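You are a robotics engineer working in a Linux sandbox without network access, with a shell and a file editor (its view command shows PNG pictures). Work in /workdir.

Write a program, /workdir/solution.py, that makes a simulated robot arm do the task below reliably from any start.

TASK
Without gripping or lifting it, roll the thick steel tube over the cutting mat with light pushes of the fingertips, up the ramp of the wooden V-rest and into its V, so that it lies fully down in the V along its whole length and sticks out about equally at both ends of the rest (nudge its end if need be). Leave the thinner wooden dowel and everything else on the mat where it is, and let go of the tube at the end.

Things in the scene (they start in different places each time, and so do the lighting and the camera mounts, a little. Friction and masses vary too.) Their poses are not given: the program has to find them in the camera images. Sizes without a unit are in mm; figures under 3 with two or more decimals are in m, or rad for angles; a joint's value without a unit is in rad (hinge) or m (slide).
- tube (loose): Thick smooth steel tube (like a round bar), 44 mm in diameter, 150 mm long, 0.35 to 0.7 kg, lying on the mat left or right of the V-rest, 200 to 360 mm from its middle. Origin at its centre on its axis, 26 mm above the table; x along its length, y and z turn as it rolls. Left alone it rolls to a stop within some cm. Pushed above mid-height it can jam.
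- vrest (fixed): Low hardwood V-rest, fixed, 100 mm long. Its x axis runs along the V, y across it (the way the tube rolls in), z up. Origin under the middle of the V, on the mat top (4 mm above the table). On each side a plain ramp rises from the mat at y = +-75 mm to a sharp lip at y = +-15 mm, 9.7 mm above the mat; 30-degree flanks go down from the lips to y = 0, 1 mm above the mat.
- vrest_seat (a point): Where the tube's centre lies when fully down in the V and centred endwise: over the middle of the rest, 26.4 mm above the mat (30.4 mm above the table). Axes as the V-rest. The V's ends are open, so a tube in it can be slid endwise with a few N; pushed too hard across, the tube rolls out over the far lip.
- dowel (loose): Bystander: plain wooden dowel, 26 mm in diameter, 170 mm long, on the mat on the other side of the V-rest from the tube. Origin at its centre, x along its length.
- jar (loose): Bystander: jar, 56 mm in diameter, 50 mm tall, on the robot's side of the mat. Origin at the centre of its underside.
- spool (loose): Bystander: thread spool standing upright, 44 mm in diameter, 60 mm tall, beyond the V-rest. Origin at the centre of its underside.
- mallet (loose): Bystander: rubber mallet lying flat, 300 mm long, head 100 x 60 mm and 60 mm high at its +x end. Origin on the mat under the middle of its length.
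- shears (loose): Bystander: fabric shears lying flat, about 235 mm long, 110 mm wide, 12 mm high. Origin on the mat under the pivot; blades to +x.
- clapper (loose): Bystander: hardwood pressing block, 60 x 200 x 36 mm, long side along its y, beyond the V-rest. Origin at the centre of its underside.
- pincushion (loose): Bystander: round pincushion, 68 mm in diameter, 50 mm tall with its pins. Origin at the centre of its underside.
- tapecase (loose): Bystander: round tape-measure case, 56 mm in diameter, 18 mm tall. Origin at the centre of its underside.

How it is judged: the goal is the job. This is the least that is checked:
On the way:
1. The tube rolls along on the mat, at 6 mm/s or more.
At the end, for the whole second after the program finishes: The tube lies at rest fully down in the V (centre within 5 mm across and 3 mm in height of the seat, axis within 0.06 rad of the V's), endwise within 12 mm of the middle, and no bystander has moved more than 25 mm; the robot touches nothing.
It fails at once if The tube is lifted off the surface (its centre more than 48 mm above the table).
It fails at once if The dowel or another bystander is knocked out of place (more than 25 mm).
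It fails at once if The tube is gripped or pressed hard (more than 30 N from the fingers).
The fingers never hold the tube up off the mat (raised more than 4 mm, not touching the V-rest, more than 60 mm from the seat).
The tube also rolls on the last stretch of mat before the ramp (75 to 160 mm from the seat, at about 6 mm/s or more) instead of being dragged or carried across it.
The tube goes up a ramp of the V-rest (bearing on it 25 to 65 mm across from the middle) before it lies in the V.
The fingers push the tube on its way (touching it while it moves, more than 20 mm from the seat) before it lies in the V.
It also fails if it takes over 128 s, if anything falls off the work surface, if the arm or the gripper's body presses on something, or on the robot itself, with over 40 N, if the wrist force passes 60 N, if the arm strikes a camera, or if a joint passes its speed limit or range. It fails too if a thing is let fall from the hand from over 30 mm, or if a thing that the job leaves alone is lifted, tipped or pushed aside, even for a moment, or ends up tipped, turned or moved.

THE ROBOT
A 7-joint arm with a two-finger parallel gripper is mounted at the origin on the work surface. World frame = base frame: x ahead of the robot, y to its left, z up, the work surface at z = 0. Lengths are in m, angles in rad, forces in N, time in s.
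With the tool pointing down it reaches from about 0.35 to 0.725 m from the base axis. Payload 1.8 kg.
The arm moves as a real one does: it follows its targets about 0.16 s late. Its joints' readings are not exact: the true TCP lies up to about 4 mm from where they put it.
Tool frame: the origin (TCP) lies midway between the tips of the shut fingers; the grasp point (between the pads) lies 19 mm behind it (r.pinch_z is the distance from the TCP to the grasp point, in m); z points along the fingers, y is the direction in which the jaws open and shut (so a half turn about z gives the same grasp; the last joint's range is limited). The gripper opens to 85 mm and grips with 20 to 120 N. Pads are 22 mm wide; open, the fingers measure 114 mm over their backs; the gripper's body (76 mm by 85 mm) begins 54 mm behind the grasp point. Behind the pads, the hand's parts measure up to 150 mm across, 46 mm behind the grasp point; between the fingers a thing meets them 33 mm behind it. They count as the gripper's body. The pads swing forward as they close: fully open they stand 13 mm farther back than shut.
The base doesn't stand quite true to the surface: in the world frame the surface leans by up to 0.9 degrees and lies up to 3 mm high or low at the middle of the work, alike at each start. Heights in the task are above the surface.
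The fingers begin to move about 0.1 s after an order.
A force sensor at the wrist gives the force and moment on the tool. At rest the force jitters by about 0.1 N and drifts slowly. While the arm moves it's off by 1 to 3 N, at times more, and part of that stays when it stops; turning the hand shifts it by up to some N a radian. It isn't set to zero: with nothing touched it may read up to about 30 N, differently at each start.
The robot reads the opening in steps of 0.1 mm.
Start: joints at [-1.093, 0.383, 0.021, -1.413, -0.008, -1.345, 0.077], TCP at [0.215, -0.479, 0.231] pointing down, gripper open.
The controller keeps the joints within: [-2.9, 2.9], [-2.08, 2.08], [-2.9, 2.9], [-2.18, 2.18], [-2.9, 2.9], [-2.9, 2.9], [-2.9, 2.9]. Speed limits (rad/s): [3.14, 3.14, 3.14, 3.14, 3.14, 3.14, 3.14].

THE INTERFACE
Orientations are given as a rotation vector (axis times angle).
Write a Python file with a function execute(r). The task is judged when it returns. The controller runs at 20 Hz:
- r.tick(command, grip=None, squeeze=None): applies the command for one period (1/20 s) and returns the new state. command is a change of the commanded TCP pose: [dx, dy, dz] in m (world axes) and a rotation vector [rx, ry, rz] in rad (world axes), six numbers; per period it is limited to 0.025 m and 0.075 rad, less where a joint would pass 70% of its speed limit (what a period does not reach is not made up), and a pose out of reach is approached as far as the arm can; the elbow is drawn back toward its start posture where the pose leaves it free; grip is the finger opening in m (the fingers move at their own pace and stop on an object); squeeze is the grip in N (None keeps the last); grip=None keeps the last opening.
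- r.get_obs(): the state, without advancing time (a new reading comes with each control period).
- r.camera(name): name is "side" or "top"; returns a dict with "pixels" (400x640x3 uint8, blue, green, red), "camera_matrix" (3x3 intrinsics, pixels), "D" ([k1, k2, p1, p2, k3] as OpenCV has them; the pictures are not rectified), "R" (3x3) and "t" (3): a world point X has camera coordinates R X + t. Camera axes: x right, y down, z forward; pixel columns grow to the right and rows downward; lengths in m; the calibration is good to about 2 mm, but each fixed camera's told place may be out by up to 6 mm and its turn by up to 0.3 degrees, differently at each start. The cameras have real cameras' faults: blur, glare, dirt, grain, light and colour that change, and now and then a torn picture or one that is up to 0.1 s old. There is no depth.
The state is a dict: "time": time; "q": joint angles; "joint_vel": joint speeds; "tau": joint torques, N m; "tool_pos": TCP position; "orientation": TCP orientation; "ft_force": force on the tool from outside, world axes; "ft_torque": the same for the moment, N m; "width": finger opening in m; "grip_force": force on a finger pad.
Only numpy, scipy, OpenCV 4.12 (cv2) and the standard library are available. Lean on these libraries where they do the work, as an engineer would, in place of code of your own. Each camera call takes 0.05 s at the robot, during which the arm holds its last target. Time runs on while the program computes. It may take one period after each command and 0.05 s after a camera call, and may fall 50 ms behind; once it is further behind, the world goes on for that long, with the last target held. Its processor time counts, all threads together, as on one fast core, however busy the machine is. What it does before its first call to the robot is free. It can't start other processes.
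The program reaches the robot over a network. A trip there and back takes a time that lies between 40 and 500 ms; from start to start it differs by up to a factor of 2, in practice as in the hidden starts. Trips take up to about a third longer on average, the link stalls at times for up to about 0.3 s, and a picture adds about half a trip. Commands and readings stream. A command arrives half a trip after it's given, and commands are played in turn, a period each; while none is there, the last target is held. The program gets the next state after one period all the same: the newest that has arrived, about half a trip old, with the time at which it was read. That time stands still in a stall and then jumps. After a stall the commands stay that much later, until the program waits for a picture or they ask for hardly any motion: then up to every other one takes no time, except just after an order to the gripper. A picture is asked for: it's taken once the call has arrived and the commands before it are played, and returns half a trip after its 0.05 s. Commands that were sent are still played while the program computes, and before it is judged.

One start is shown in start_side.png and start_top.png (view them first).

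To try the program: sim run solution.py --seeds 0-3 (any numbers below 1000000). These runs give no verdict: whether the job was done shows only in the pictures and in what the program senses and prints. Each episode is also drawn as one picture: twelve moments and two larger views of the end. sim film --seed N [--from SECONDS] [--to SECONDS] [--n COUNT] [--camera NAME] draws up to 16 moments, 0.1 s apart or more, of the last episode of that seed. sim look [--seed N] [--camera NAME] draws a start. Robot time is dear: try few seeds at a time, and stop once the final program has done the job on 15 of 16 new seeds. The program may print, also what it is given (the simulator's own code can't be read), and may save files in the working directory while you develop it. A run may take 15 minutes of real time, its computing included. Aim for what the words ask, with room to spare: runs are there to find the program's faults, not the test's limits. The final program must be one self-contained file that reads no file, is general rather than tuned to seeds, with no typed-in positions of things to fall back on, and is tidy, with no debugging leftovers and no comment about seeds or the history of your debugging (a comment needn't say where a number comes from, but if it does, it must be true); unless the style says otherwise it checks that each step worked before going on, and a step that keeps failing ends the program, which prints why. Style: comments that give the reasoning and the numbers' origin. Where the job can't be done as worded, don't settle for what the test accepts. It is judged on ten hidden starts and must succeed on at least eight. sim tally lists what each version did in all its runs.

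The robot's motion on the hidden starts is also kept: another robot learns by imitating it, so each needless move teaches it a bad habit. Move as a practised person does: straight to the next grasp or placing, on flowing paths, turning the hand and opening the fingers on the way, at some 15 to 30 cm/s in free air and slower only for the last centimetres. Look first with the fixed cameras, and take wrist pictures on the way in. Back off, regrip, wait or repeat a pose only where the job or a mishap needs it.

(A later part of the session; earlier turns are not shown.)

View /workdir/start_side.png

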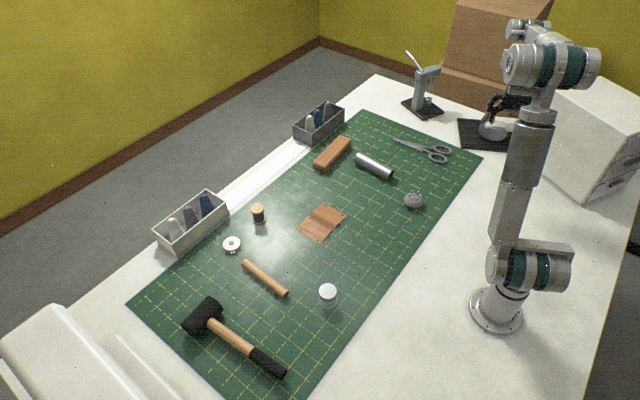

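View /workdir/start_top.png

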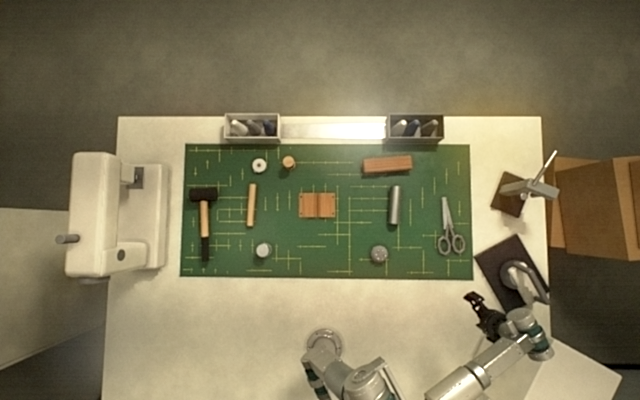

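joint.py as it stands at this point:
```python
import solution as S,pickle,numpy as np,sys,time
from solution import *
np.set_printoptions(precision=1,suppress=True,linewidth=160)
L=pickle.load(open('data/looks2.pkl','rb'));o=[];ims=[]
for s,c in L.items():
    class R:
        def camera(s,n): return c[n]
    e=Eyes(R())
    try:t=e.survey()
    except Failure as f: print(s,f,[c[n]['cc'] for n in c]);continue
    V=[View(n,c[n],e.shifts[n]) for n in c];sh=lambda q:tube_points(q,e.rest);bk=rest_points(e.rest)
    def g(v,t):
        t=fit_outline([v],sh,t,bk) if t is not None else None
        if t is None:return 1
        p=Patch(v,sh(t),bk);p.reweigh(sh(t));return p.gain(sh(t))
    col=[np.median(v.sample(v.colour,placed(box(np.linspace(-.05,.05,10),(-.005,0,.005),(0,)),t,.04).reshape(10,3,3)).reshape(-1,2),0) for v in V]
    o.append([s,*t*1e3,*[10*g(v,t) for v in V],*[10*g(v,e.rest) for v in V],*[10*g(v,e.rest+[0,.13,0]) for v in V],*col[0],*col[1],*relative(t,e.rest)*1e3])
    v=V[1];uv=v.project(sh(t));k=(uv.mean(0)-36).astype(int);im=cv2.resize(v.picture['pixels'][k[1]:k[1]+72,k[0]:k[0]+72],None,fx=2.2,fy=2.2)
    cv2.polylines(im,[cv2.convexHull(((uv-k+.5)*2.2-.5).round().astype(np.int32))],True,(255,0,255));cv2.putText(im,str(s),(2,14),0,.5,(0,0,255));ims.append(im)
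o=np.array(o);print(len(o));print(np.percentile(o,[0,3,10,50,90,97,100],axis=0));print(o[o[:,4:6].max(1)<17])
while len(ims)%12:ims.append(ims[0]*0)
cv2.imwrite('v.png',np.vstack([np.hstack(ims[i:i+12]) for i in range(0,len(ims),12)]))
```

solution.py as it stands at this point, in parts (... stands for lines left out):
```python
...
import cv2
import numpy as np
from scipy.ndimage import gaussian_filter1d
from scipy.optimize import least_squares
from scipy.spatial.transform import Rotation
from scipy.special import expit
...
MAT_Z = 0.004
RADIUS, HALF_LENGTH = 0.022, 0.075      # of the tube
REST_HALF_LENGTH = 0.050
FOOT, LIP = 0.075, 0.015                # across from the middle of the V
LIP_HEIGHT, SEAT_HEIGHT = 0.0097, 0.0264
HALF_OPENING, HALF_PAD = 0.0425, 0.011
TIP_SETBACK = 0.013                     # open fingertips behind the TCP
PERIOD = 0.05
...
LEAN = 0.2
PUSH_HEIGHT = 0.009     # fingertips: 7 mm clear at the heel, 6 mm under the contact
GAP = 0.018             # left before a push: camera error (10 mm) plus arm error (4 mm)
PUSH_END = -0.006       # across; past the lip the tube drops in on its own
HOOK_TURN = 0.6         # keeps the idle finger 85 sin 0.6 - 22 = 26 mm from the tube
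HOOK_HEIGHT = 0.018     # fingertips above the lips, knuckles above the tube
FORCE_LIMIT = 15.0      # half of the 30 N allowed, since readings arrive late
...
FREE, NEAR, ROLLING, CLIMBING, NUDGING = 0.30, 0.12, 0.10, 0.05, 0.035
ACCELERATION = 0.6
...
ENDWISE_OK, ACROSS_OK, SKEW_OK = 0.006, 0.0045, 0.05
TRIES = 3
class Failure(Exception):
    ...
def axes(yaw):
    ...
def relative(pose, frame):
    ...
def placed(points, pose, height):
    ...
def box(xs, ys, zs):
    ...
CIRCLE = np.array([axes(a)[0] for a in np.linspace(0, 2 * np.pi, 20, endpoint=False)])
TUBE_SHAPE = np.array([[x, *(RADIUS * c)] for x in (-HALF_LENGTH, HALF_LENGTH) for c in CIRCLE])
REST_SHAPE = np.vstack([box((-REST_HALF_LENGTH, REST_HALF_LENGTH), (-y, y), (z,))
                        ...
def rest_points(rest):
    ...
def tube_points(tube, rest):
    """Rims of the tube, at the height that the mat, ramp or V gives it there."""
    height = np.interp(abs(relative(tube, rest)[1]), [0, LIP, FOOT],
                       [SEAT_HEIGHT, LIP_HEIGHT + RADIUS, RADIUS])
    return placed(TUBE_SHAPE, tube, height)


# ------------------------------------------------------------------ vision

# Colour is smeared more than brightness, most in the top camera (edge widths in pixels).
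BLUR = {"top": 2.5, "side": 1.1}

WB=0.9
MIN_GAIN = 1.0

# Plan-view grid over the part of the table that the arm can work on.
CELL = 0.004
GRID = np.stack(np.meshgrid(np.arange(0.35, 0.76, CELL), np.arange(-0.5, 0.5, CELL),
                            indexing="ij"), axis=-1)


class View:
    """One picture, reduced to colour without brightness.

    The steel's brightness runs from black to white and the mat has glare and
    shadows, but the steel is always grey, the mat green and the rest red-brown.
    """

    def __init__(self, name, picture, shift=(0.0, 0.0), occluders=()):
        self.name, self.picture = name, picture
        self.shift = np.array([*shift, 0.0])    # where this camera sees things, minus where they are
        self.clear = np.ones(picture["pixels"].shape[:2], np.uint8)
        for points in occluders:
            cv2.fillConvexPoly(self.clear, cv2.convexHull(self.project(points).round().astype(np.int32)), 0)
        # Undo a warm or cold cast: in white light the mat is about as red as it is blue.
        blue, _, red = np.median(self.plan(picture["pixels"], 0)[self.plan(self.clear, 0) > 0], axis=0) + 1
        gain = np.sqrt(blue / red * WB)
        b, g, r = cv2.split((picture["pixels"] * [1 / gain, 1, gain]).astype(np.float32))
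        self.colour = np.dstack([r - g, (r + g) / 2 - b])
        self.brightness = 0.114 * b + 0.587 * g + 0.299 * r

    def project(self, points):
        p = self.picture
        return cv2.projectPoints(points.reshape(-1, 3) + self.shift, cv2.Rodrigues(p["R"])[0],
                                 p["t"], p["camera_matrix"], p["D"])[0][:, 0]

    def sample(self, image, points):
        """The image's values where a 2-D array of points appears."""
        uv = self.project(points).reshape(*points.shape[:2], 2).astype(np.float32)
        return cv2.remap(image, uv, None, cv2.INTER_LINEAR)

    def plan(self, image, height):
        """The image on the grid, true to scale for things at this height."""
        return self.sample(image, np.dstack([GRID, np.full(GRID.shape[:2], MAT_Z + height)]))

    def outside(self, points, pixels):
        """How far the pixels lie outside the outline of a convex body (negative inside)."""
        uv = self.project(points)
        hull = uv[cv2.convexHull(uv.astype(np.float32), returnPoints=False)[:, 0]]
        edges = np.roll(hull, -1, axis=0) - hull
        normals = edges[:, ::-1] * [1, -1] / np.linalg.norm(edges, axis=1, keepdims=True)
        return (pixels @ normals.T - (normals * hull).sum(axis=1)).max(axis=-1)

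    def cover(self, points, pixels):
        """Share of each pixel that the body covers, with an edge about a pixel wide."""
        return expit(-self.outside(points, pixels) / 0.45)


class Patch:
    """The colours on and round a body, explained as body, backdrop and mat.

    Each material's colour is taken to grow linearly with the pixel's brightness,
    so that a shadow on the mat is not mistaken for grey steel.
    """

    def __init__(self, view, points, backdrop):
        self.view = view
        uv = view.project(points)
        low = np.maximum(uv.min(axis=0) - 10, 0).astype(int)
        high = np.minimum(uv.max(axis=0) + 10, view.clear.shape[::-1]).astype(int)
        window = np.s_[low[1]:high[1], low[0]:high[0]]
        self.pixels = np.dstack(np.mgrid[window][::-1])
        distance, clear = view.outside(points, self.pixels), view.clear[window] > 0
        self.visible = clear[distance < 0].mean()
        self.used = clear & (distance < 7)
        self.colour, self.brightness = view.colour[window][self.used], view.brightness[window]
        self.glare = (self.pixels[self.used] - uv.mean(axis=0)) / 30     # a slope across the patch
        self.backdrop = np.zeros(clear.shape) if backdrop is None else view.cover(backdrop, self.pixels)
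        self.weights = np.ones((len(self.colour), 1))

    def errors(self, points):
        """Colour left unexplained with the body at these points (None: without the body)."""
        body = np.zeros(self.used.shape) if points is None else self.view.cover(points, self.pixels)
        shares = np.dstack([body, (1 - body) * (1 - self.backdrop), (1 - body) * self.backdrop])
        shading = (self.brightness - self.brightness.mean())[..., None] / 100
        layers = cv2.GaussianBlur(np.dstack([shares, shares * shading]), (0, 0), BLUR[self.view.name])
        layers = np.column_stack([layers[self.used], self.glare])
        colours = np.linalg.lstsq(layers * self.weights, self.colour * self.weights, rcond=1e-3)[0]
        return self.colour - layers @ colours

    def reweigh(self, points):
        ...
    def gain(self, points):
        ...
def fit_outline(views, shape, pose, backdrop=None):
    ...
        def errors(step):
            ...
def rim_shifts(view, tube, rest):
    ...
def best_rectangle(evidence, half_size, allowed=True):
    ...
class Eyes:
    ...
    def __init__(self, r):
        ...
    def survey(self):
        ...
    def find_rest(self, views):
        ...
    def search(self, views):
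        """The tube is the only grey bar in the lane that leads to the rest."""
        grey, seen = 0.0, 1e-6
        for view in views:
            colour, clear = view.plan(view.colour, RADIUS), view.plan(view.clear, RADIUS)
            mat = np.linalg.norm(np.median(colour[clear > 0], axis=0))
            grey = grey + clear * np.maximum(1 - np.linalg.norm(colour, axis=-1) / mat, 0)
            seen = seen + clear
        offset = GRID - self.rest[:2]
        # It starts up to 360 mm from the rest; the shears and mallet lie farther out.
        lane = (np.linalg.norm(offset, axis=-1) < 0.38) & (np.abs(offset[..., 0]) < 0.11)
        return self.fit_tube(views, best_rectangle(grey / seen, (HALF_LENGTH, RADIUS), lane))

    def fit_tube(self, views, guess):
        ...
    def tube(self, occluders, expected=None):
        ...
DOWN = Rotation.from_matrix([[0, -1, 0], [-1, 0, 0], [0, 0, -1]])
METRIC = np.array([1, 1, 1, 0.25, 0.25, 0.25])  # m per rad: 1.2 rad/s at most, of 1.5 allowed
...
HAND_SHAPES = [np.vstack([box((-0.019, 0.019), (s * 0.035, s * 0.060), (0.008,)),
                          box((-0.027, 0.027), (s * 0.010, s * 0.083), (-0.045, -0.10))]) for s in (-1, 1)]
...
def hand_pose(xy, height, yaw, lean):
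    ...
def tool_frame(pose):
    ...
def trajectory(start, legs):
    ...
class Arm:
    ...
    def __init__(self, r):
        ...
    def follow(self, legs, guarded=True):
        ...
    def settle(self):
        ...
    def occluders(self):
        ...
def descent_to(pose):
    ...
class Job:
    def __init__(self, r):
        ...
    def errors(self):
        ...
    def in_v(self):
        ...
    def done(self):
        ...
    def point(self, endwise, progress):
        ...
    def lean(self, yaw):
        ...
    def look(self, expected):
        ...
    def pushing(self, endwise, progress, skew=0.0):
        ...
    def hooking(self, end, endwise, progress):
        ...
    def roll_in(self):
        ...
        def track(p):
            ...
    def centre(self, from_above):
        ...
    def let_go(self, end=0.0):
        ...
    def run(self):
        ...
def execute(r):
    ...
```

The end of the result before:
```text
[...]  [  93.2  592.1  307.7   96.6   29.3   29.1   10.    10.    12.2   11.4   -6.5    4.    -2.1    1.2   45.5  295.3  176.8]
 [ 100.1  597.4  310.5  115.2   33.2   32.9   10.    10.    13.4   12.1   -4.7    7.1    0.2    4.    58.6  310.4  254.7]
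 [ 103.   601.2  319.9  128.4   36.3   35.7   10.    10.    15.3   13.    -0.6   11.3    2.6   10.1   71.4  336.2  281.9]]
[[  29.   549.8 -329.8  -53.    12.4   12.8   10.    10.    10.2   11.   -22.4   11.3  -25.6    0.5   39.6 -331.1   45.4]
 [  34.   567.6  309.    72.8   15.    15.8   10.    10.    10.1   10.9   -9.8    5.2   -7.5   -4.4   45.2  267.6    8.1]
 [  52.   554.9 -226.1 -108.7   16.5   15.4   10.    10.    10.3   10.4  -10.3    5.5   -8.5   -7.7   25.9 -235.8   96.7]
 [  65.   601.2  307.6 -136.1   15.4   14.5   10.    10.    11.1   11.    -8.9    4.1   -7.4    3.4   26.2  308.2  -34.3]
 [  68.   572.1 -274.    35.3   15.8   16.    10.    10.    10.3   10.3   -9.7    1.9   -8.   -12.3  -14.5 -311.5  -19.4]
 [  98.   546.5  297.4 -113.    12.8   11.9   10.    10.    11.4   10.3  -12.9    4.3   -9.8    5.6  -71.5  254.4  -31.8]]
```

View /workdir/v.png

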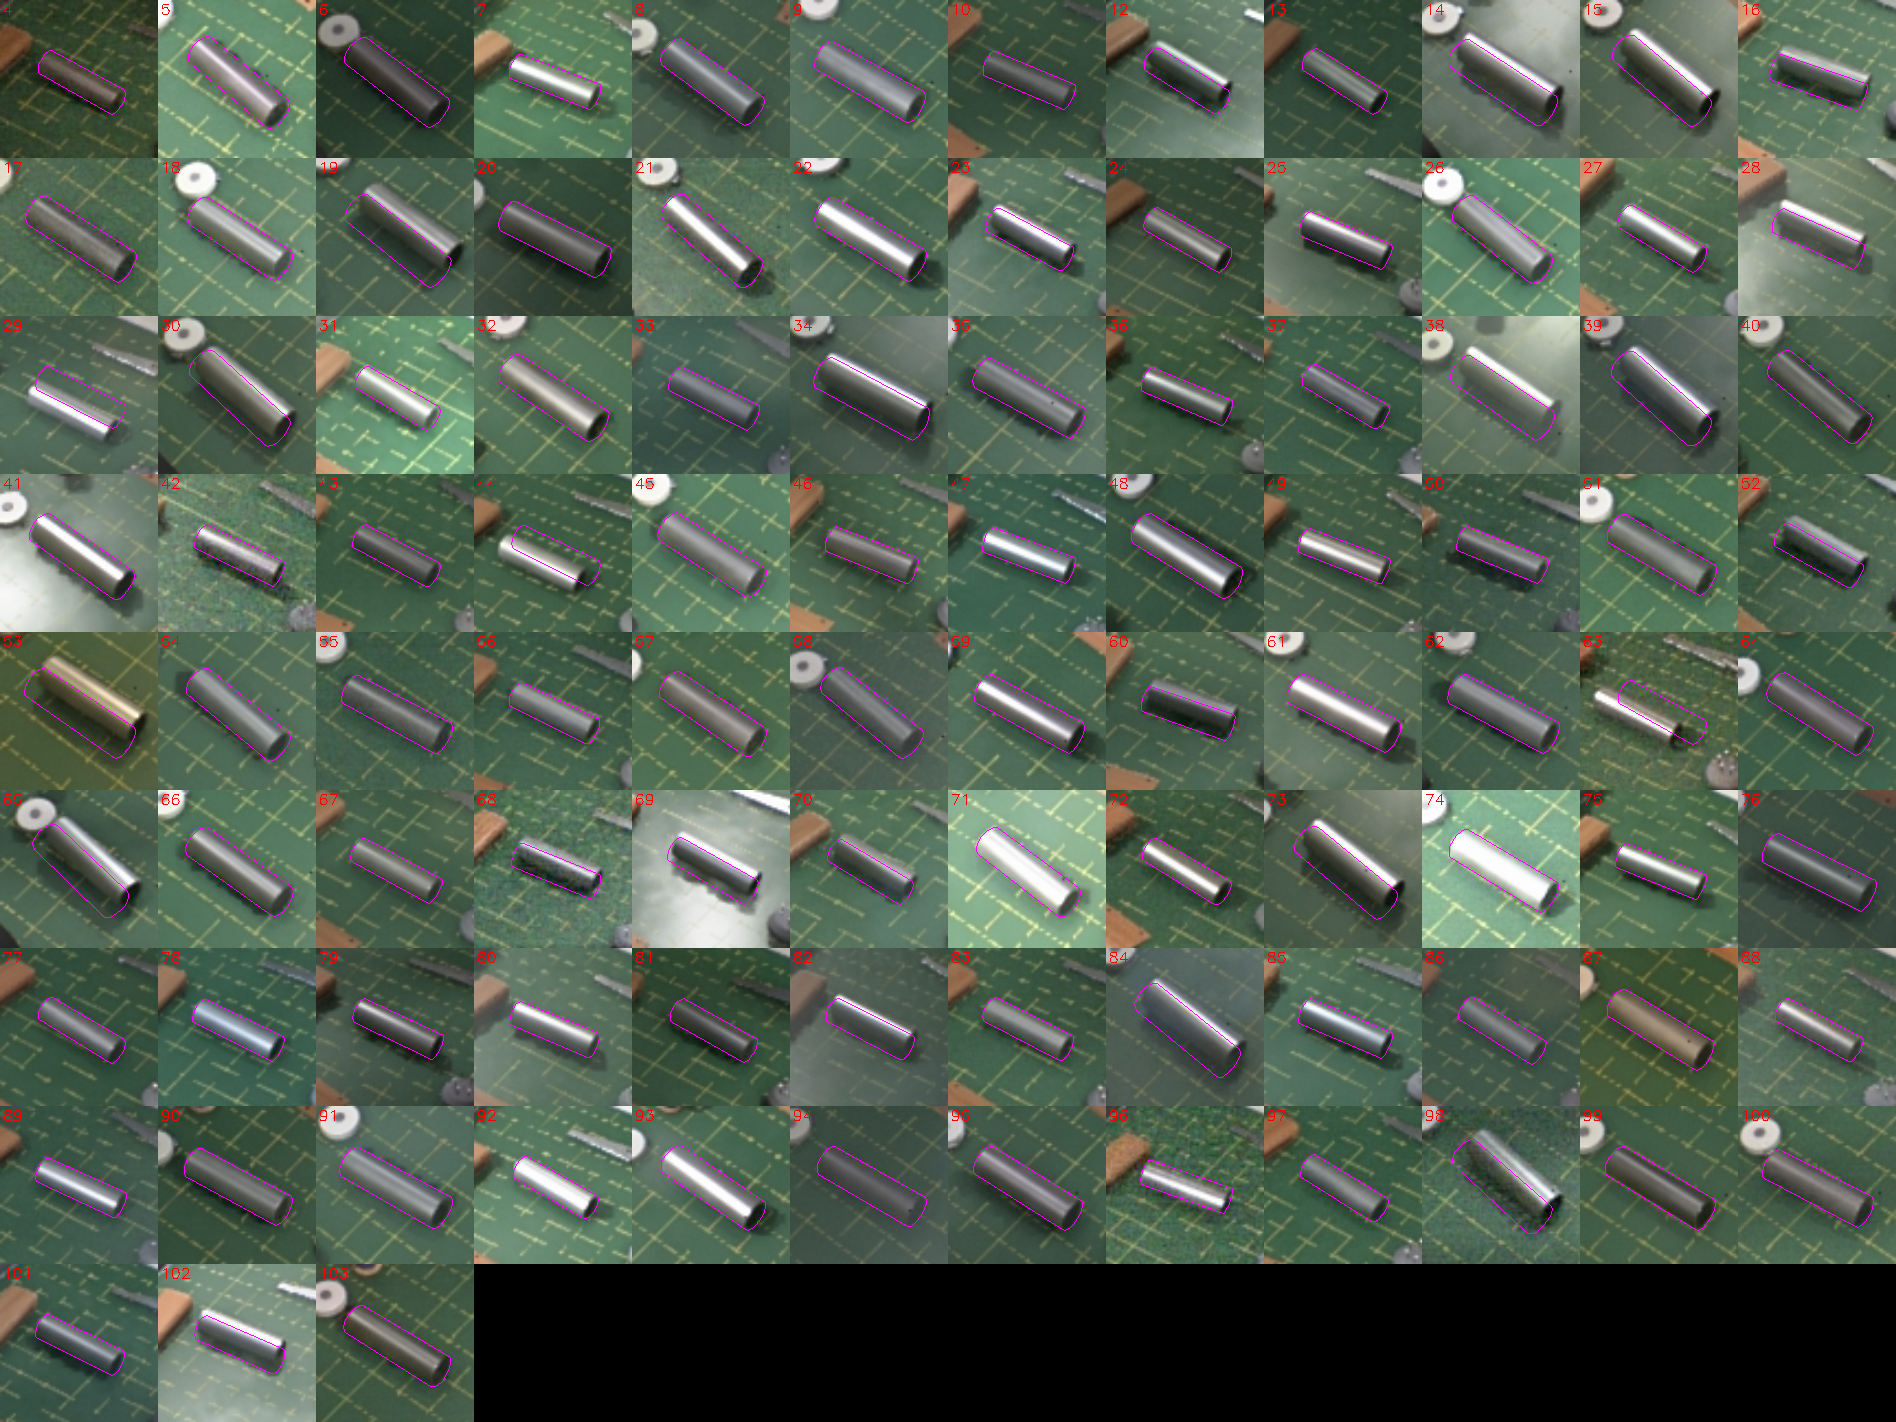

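```bash
cd /workdir; cat > var.py <<'E'
import solution as S,pickle,numpy as np,sys,time
from solution import *
np.set_printoptions(precision=1,suppress=True,linewidth=160)
L=pickle.load(open('data/looks2.pkl','rb'))
def mk(mode):
  def errors(self,points):
    body = np.zeros(self.used.shape) if points is None else self.view.cover(points, self.pixels)
    mat,bk=(1-body)*(1-self.backdrop),(1-body)*self.backdrop
    Y=self.brightness/100;m=np.median(Y);lo=np.minimum(Y,m);hi=Y-lo
    l={0:[body,mat],1:[body*Y,mat,mat*lo,mat*hi],2:[body*Y,mat*lo,mat*hi],3:[body,body*Y,mat*lo,mat*hi]}[mode]+[bk,bk*Y]
    layers = cv2.GaussianBlur(np.dstack(l), (0, 0), BLUR[self.view.name])
    layers = np.column_stack([layers[self.used], self.glare])
    colours = np.linalg.lstsq(layers * self.weights, self.colour * self.weights, rcond=1e-3)[0]
    return self.colour - layers @ colours
  return errors
S.WB=.78
COL=[(0,0,255),(255,0,255),(0,255,255),(255,255,0)];ims=[]
for s in(14,15,16,19,28,29,34,38,44,52,53,60,63,65,68,73,84,98):
    c=L[s];V=[View(n,c[n]) for n in c];e=Eyes(None);Patch.errors=mk(0);e.find_rest(V);V=[View(n,c[n],e.shifts[n]) for n in c];t0=e.search(V)
    sh=lambda q:tube_points(q,e.rest)
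    for v in V:
        k=(v.project(sh(t0)).mean(0)-32).astype(int);im=cv2.resize(v.picture['pixels'][k[1]:k[1]+64,k[0]:k[0]+64],None,fx=5,fy=5,interpolation=2)
        for m in range(3):
            Patch.errors=mk(m);t=fit_outline([v],sh,t0)
            if t is not None:cv2.polylines(im,[cv2.convexHull(((v.project(sh(t))-k+.5)*5-.5).round().astype(np.int32))],True,COL[m])
        cv2.putText(im,str(s),(2,14),0,.5,(0,0,255));ims.append(im)
cv2.imwrite('v.png',np.vstack([np.hstack(ims[i:i+6]) for i in range(0,len(ims),6)]))
E
python3 var.py
```

View /workdir/v.png

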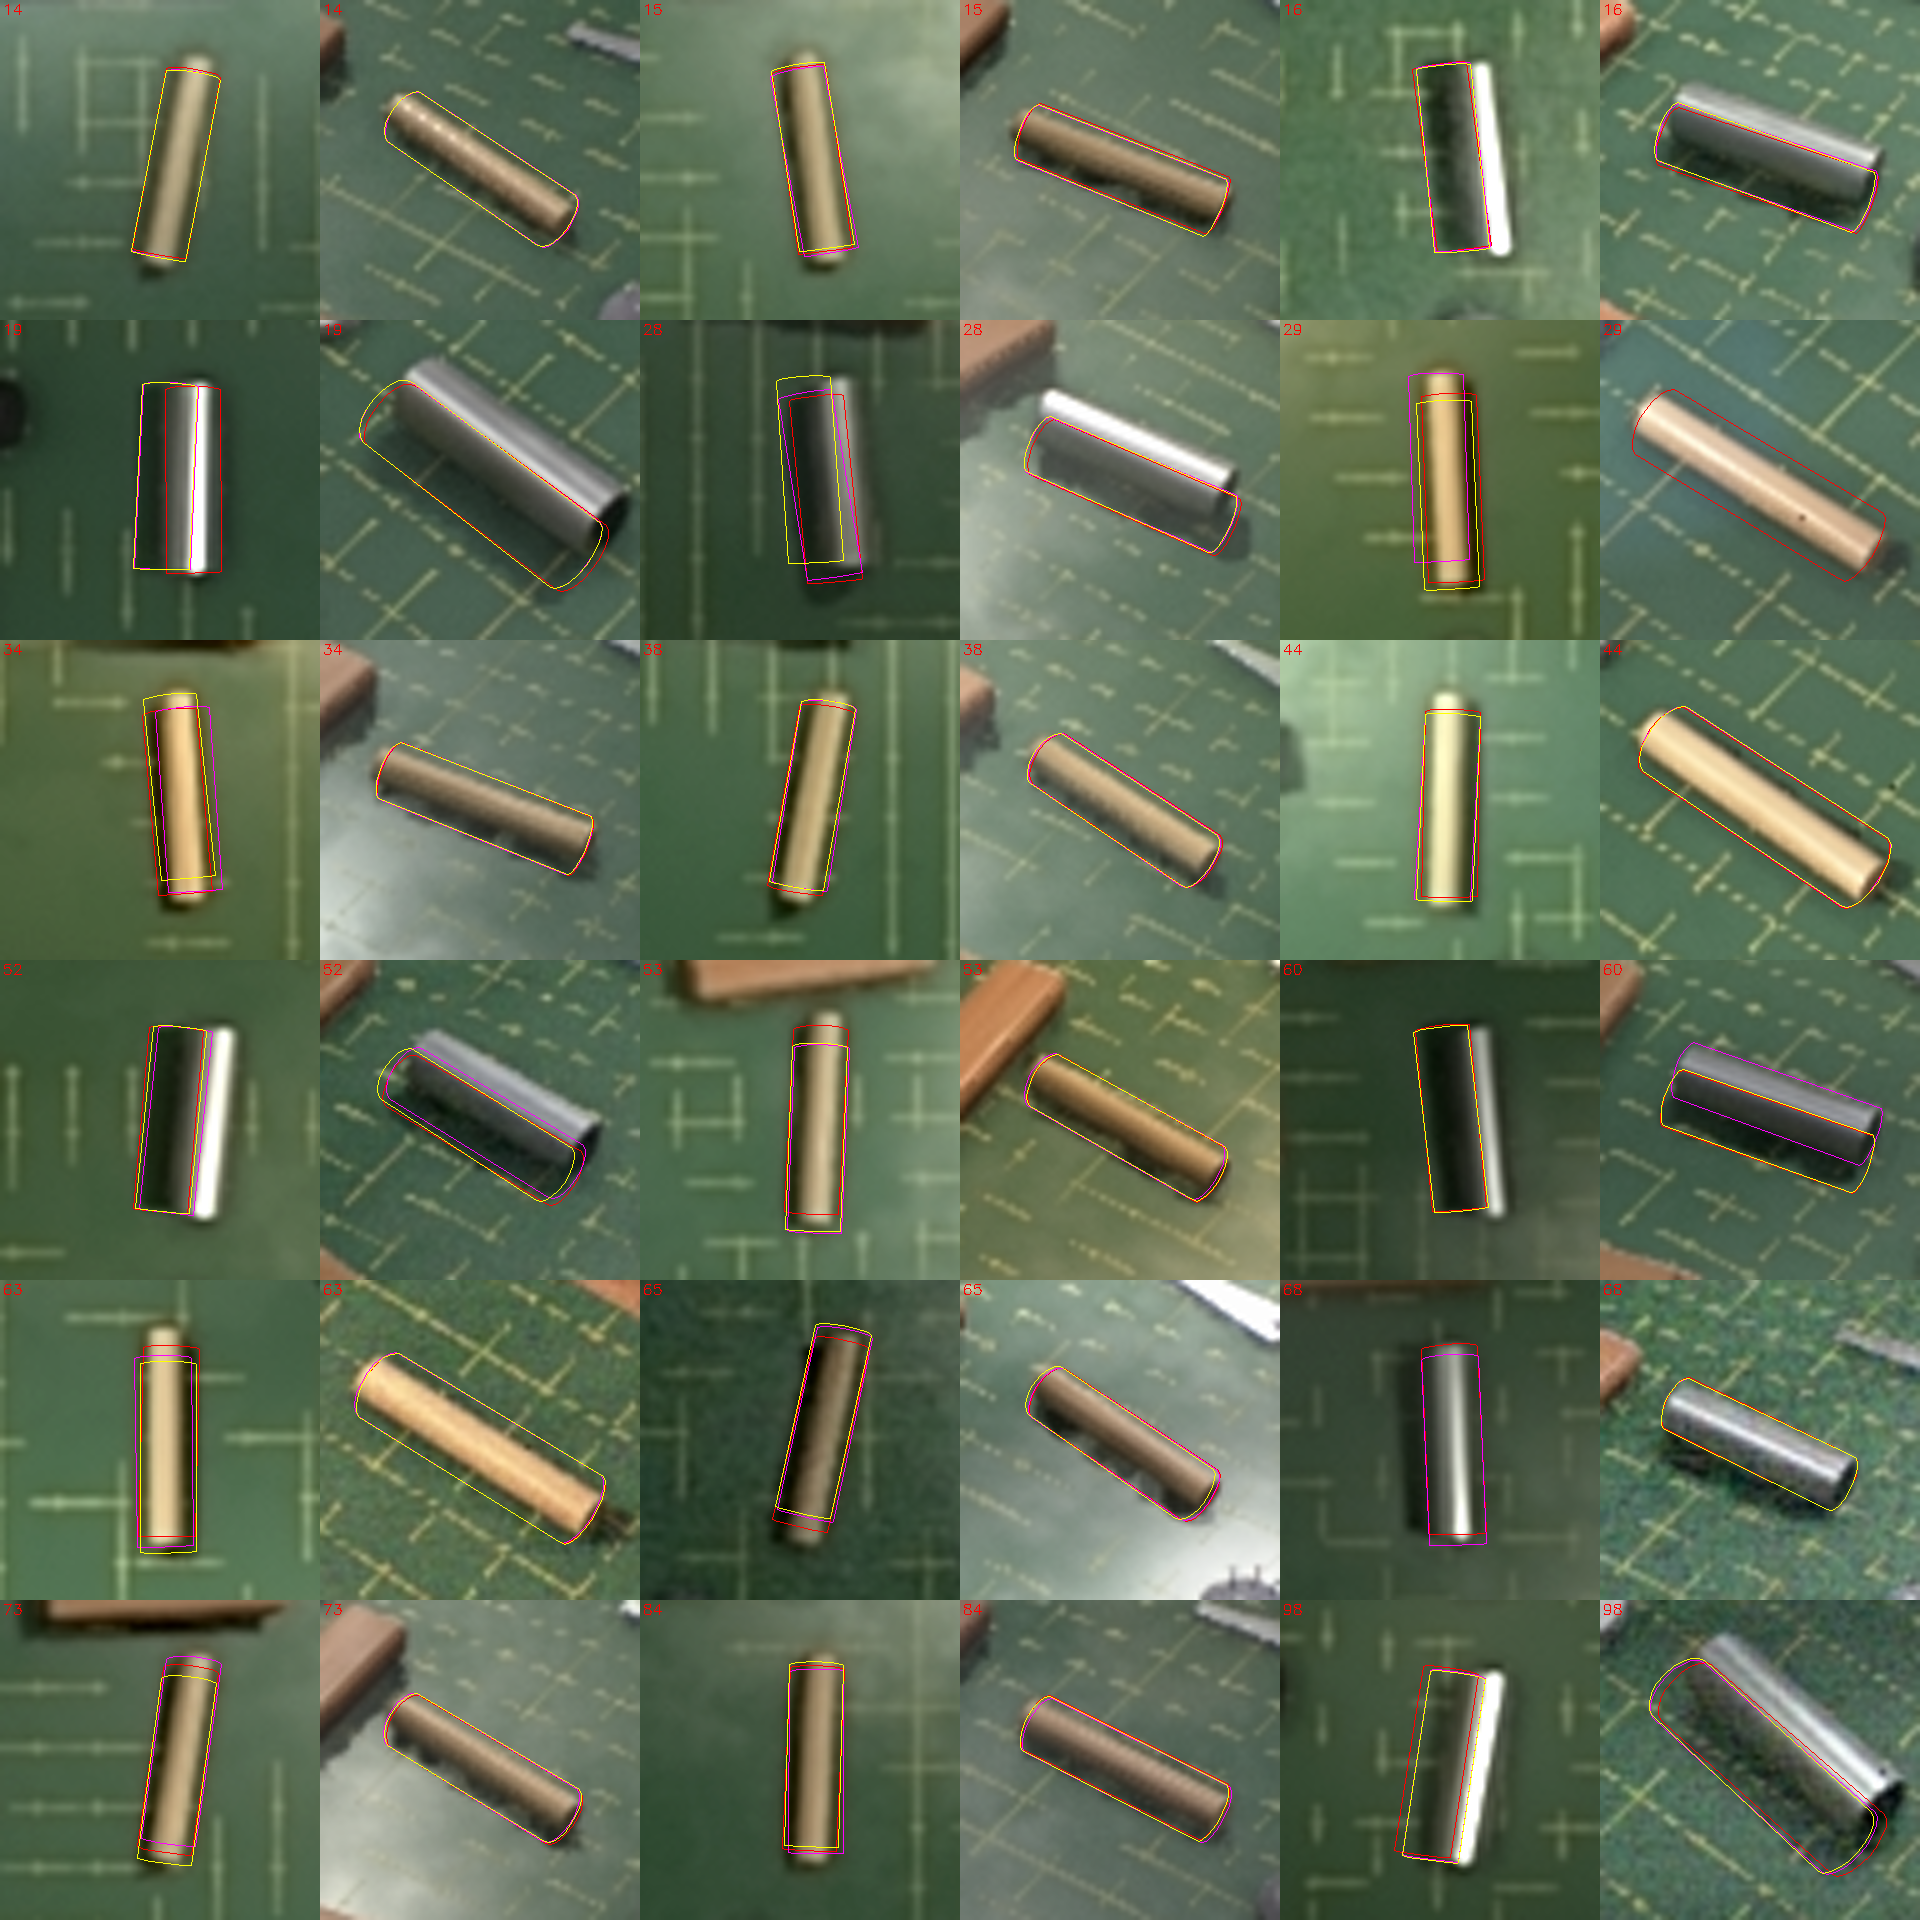

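```bash
cd /workdir; sed -i 's/S.WB=.78/S.WB=1.0/' var.py; python3 var.py
```

View /workdir/v.png

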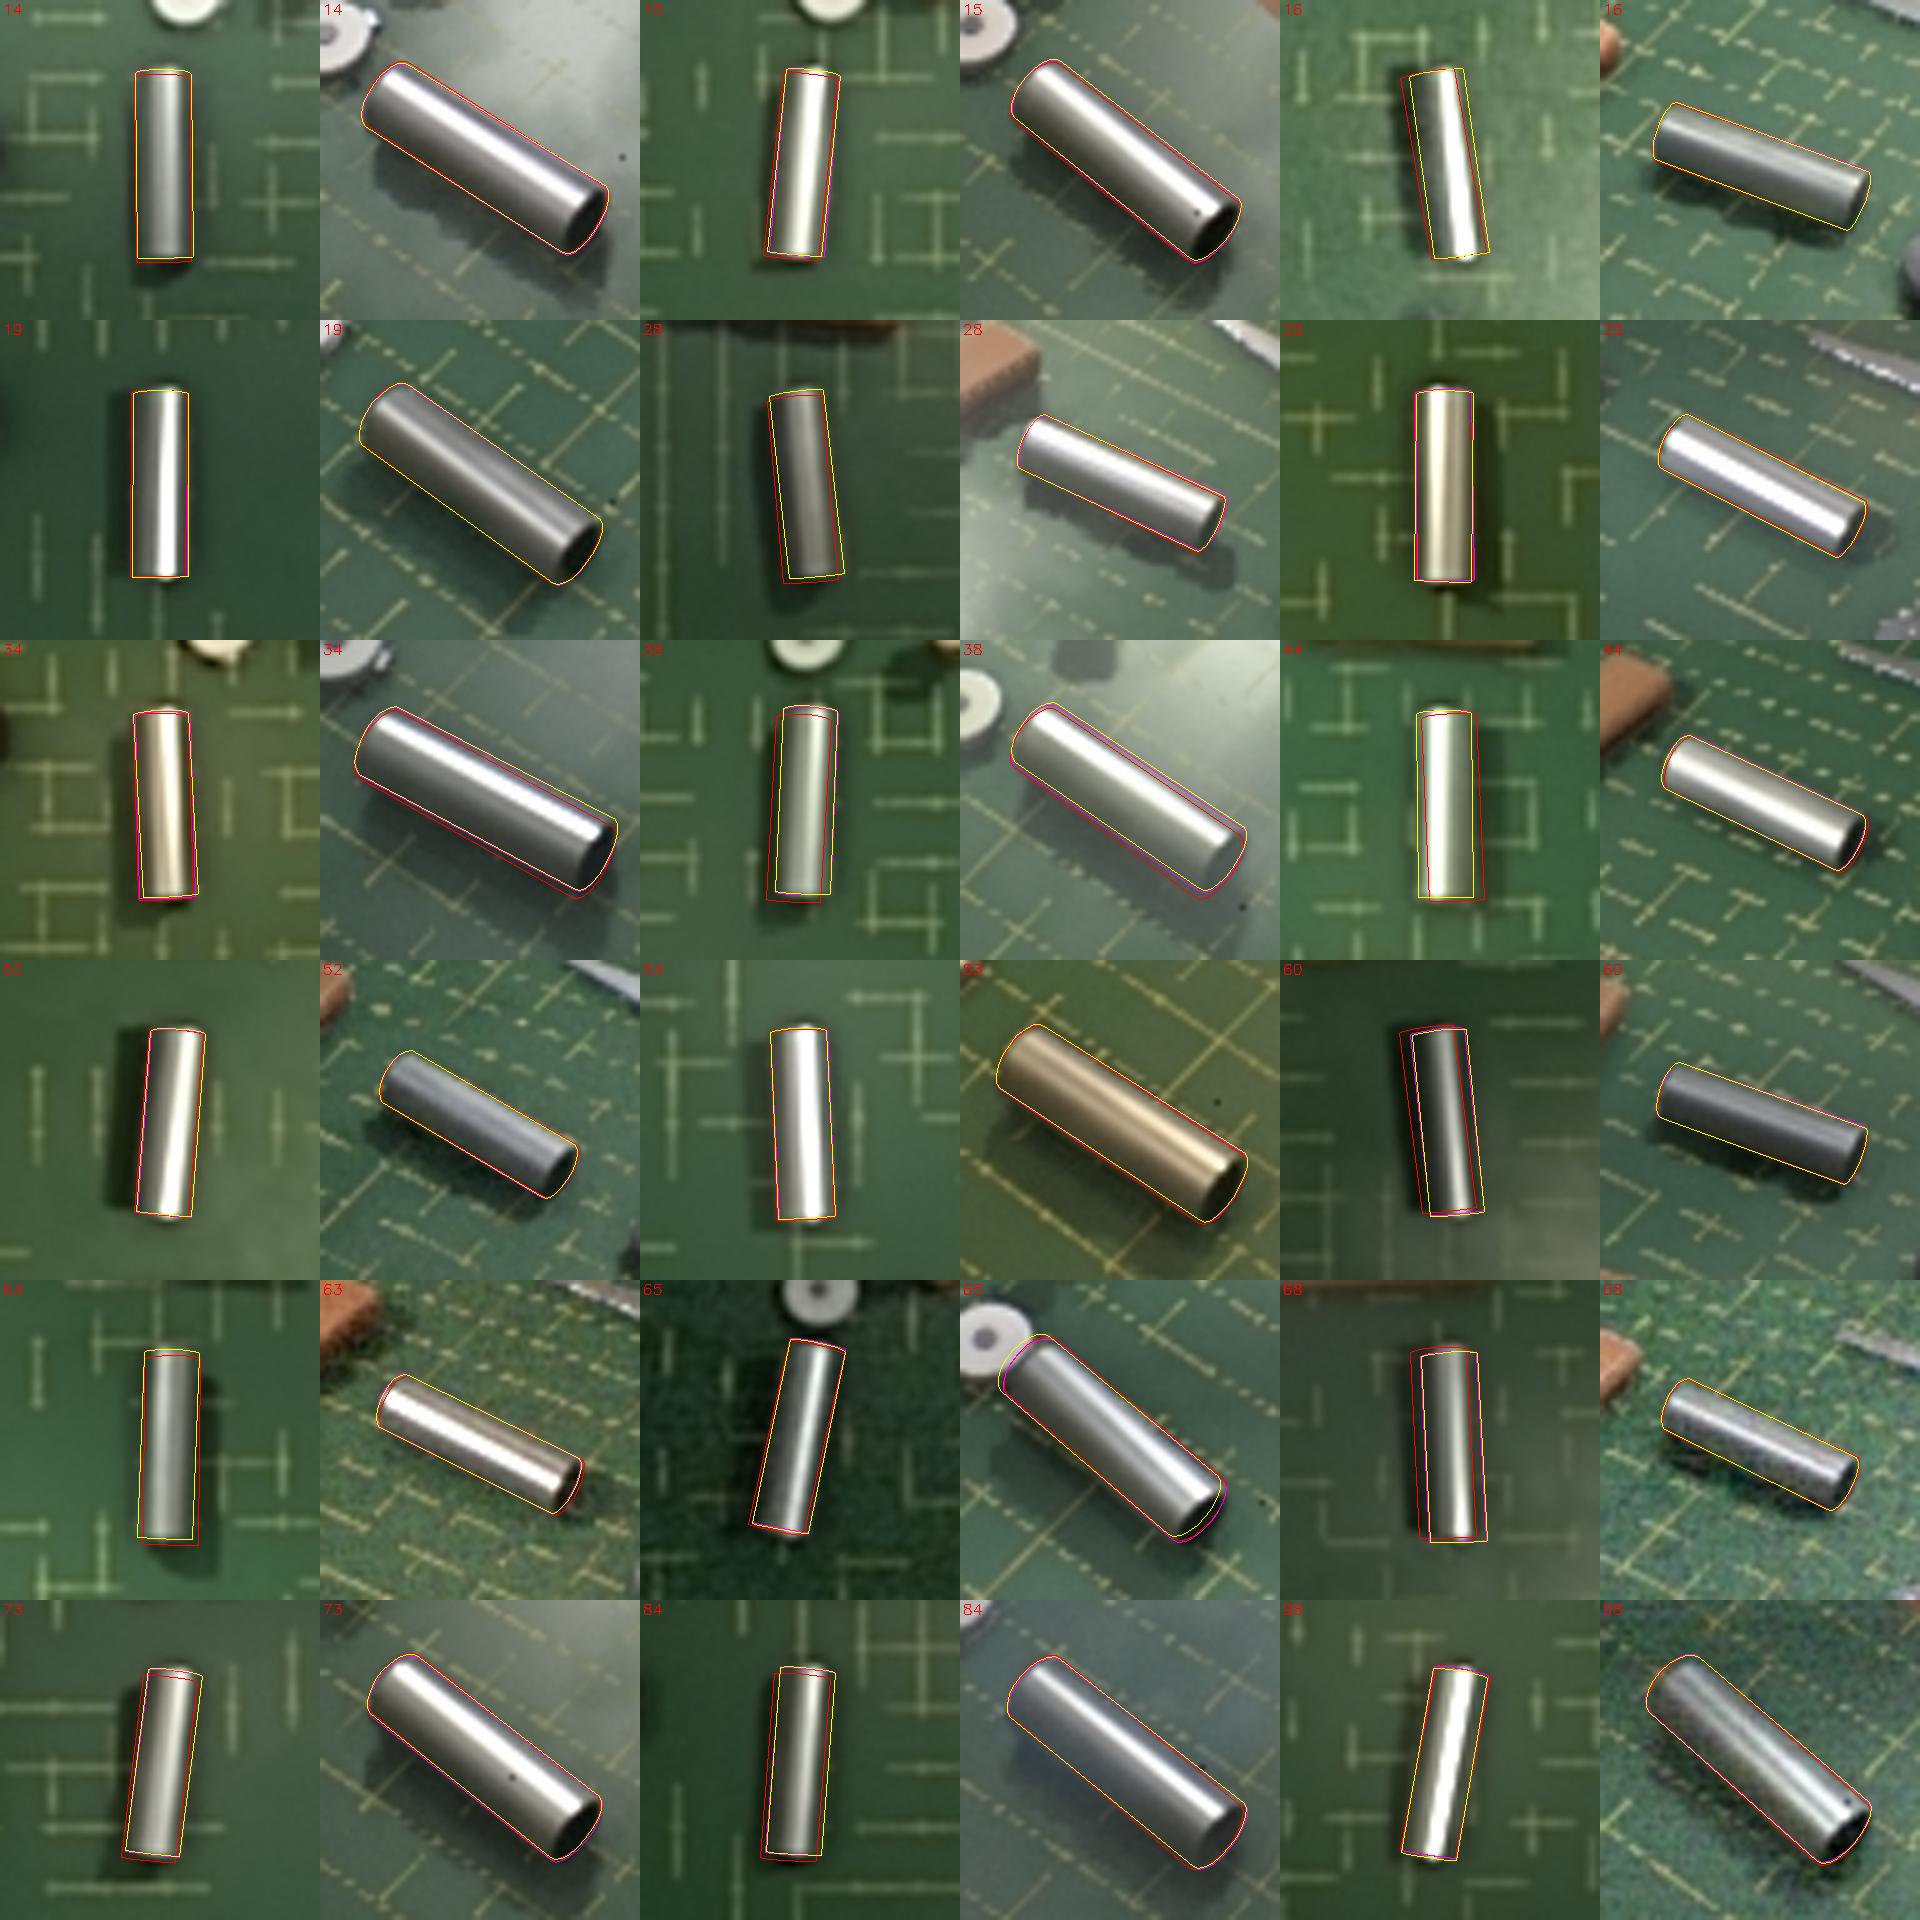

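```bash
cd /workdir; python3 - <<'E'
s=open('/workdir/solution.py').read()
a=s.index('        shares = np.dstack');b=s.index('        layers = np.column_stack([layers[self.used]')
s=s[:a]+'''        mat, backdrop = (1 - body) * (1 - self.backdrop), (1 - body) * self.backdrop
        layers = np.dstack([body * self.light, mat * self.shade, mat * (self.light - self.shade),
                            backdrop * self.light, backdrop])
        layers = cv2.GaussianBlur(layers, (0, 0), BLUR[self.view.name])
'''+s[b:]
s=s.replace('''        self.colour, self.brightness = view.colour[window][self.used], view.brightness[window]
''','''        self.colour = view.colour[window][self.used]
        self.light = view.brightness[window] / 100
        self.shade = np.minimum(self.light, np.median(self.light[clear]) if clear.any() else 0)
''')
s=s.replace('''    Each material's colour is taken to grow linearly with the pixel's brightness,
    so that a shadow on the mat is not mistaken for grey steel.
''','''    Each material's colour grows with the pixel's brightness, so that a shadow
    on the mat is not mistaken for grey steel. What is brighter than most of the
    mat (grid lines, glare) gets a colour of its own.
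''')
s=s.replace('''            colour, clear = view.plan(view.colour, RADIUS), view.plan(view.clear, RADIUS)
            mat = np.linalg.norm(np.median(colour[clear > 0], axis=0))
            grey = grey + clear * np.maximum(1 - np.linalg.norm(colour, axis=-1) / mat, 0)
''','''            saturation, clear = view.plan(view.saturation, RADIUS), view.plan(view.clear, RADIUS)
            grey = grey + clear * np.maximum(1 - saturation / np.median(saturation[clear > 0]), 0)
''')
s=s.replace('''0.299 * r
''','''0.299 * r
        smeared = cv2.GaussianBlur(self.brightness, (0, 0), BLUR[name])
        self.saturation = np.linalg.norm(self.colour, axis=-1) / (smeared + 5)
''',1)
s=s.replace("WB=0.9\nMIN_GAIN = 1.0","WB=1.0\nMIN_GAIN = 1.0")
open('/workdir/solution.py','w').write(s)
s=open('/workdir/joint.py').read()
s=s.replace("L=pickle","S.WB=float(sys.argv[1]);L=pickle").replace("*col[0],*col[1],","*[100*np.median(v.sample(v.saturation,placed(box(np.linspace(-.05,.05,10),(-.005,0,.005),(0,)),t,.03).reshape(10,3,3))) for v in V],*[100*np.median(v.sample(v.saturation,placed(box(np.linspace(-.04,.04,10),(-.05,0,.05),(0,)),e.rest,.005).reshape(10,3,3))) for v in V],")
s+="\nnp.save('j%s.npy'%sys.argv[1],o)\n"
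open('/workdir/joint.py','w').write(s)
E
export OMP_NUM_THREADS=1 OPENBLAS_NUM_THREADS=1; python3 joint.py 0.9 >j9 & python3 joint.py 1.1 >j11 & wait; python3 joint.py 1; python3 -c "
import numpy as np
np.set_printoptions(precision=1,suppress=True,linewidth=160)
a=np.load('j1.npy')
for f in('0.9','1.1'):
    b=np.load('j%s.npy'%f);B={r[0]:r for r in b};d=np.array([[r[0],*(B[r[0]]-r)[1:4]] for r in a if r[0] in B]);print(len(d),d[(abs(d[:,1:])>[4,4,40]).any(1)])"
```

View /workdir/v.png

```text
11 cannot find the V-rest [0.35682560904503413, 0.9219792449728991]
99
[[   4.   539.9 -307.2 -135.5   10.    10.2   10.    10.     9.6   10.     1.1    0.    29.1   23.1  -84.5 -336.6 -315.5]
 [   6.9  542.9 -302.9 -123.8   10.1   12.2   10.    10.    10.    10.     2.3    1.1   36.6   30.9  -68.1 -322.7 -242.8]
 [  14.8  545.8 -297.5 -105.8   11.6   13.2   10.    10.    10.    10.     3.1    1.8   45.2   37.6  -53.6 -313.1 -174.5]
 [  54.   569.4  251.    -2.9   16.    20.4   10.    10.    10.    10.     6.1    3.6   53.4   51.6   -1.2  216.9   17.5]
 [  93.2  593.8  301.8   88.7   22.3   29.8   10.    10.    10.9   10.1   11.2    7.    59.6   58.2   45.1  289.5  182.4]
 [ 100.1  597.5  308.   108.6   25.3   33.2   10.    10.    11.5   10.4   13.6    8.8   61.7   60.1   59.6  305.2  246.2]
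 [ 103.   598.9  309.8  116.5   27.3   37.4   10.    10.    13.9   10.7   22.6    9.1   69.3   64.5   76.1  337.   278.1]]
[[   7.   587.  -280.1   61.7   15.1   14.9   10.    10.    10.8   10.     9.3    2.7   52.8   38.4   45.6 -318.3  172.3]
 [  12.   594.5 -260.   -68.4   10.    12.5   10.    10.    10.    10.     3.8    8.7   56.3   41.6   76.1 -301.    54.3]
 [  15.   573.9  258.1  -51.7   12.5   12.    10.    10.    10.    10.     7.1    3.2   49.6   27.4  -49.6  218.5  138.5]
 [  21.   577.4  309.3 -107.2   15.8   15.7   10.    10.    10.6   10.     5.4    2.5   55.6   50.2  -53.3  292.4   44. ]
 [  30.   587.2  303.3 -100.4   14.    13.3   10.    10.    10.    10.     2.6    3.9   60.2   39.8   45.1  305.1 -141.5]
 [  34.   569.3  296.6   82.6   10.1   14.1   10.    10.    10.    10.3   14.2    2.1   53.1   34.1   45.3  254.4   23.7]
 [  38.   595.5  252.9  -18.7   14.3   10.2   10.    10.    10.    10.7    9.5    5.5   58.1   31.2   40.   274.3  -65.7]
 [  39.   573.2  297.2  -73.7   13.7   13.2   10.    10.    11.5   10.4    8.     1.2   29.8   43.   -23.9  289.2   25.3]
 [  53.   546.2  290.    38.3   13.6   14.3   10.    10.    10.    10.     5.     6.4   52.1   40.7   51.   258.8 -136.8]
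 [  65.   596.4  284.7 -105.4   13.9   13.9   10.    10.    10.5   10.     6.4    3.3   58.3   41.    25.7  284.    -7.5]
 [  68.   576.6 -297.9  -34.3   11.6   14.5   10.    10.    10.    10.     8.6    3.3   51.6   50.7   -8.9 -336.6  -81.9]
 [  69.   539.9 -270.8  -31.9   14.6   12.3   10.    10.    10.7   10.     3.     8.9   63.8   41.2  -63.4 -271.1 -135.5]
 [  73.   552.3  251.   -96.9   14.7   12.7   10.    10.    10.    10.     5.1    3.4   49.9   33.3   34.7  265.8 -287.4]
 [  82.   595.6 -301.3  -53.    15.3   12.2   10.    10.    10.    10.     5.6    3.2   50.9   23.1  -66.1 -332.2 -239.9]
 [  84.   553.   293.8  -76.4   16.9   13.    10.    10.    10.    10.     7.8    1.1   55.4   33.2    8.6  252.5 -230.8]
 [  96.   593.6 -292.5   86.9   16.2   15.4   10.    10.    10.2   10.     5.1    3.5   46.9   51.9   12.9 -315.6   97.6]
 [  98.   544.5  271.5 -107.2   10.1   12.7   10.    10.    10.    10.    22.6    3.    53.1   51.1  -71.1  227.9  -28.4]
 [ 102.   598.2 -291.6    3.    12.7   15.1   10.    10.    10.2   10.3    2.3    3.3   53.9   40.9   73.3 -297.4   86. ]]
99 [[  71.    18.7 -549.8   18.4]]
99 [[ 41.    1.8 -19.4 -29.8]]
```

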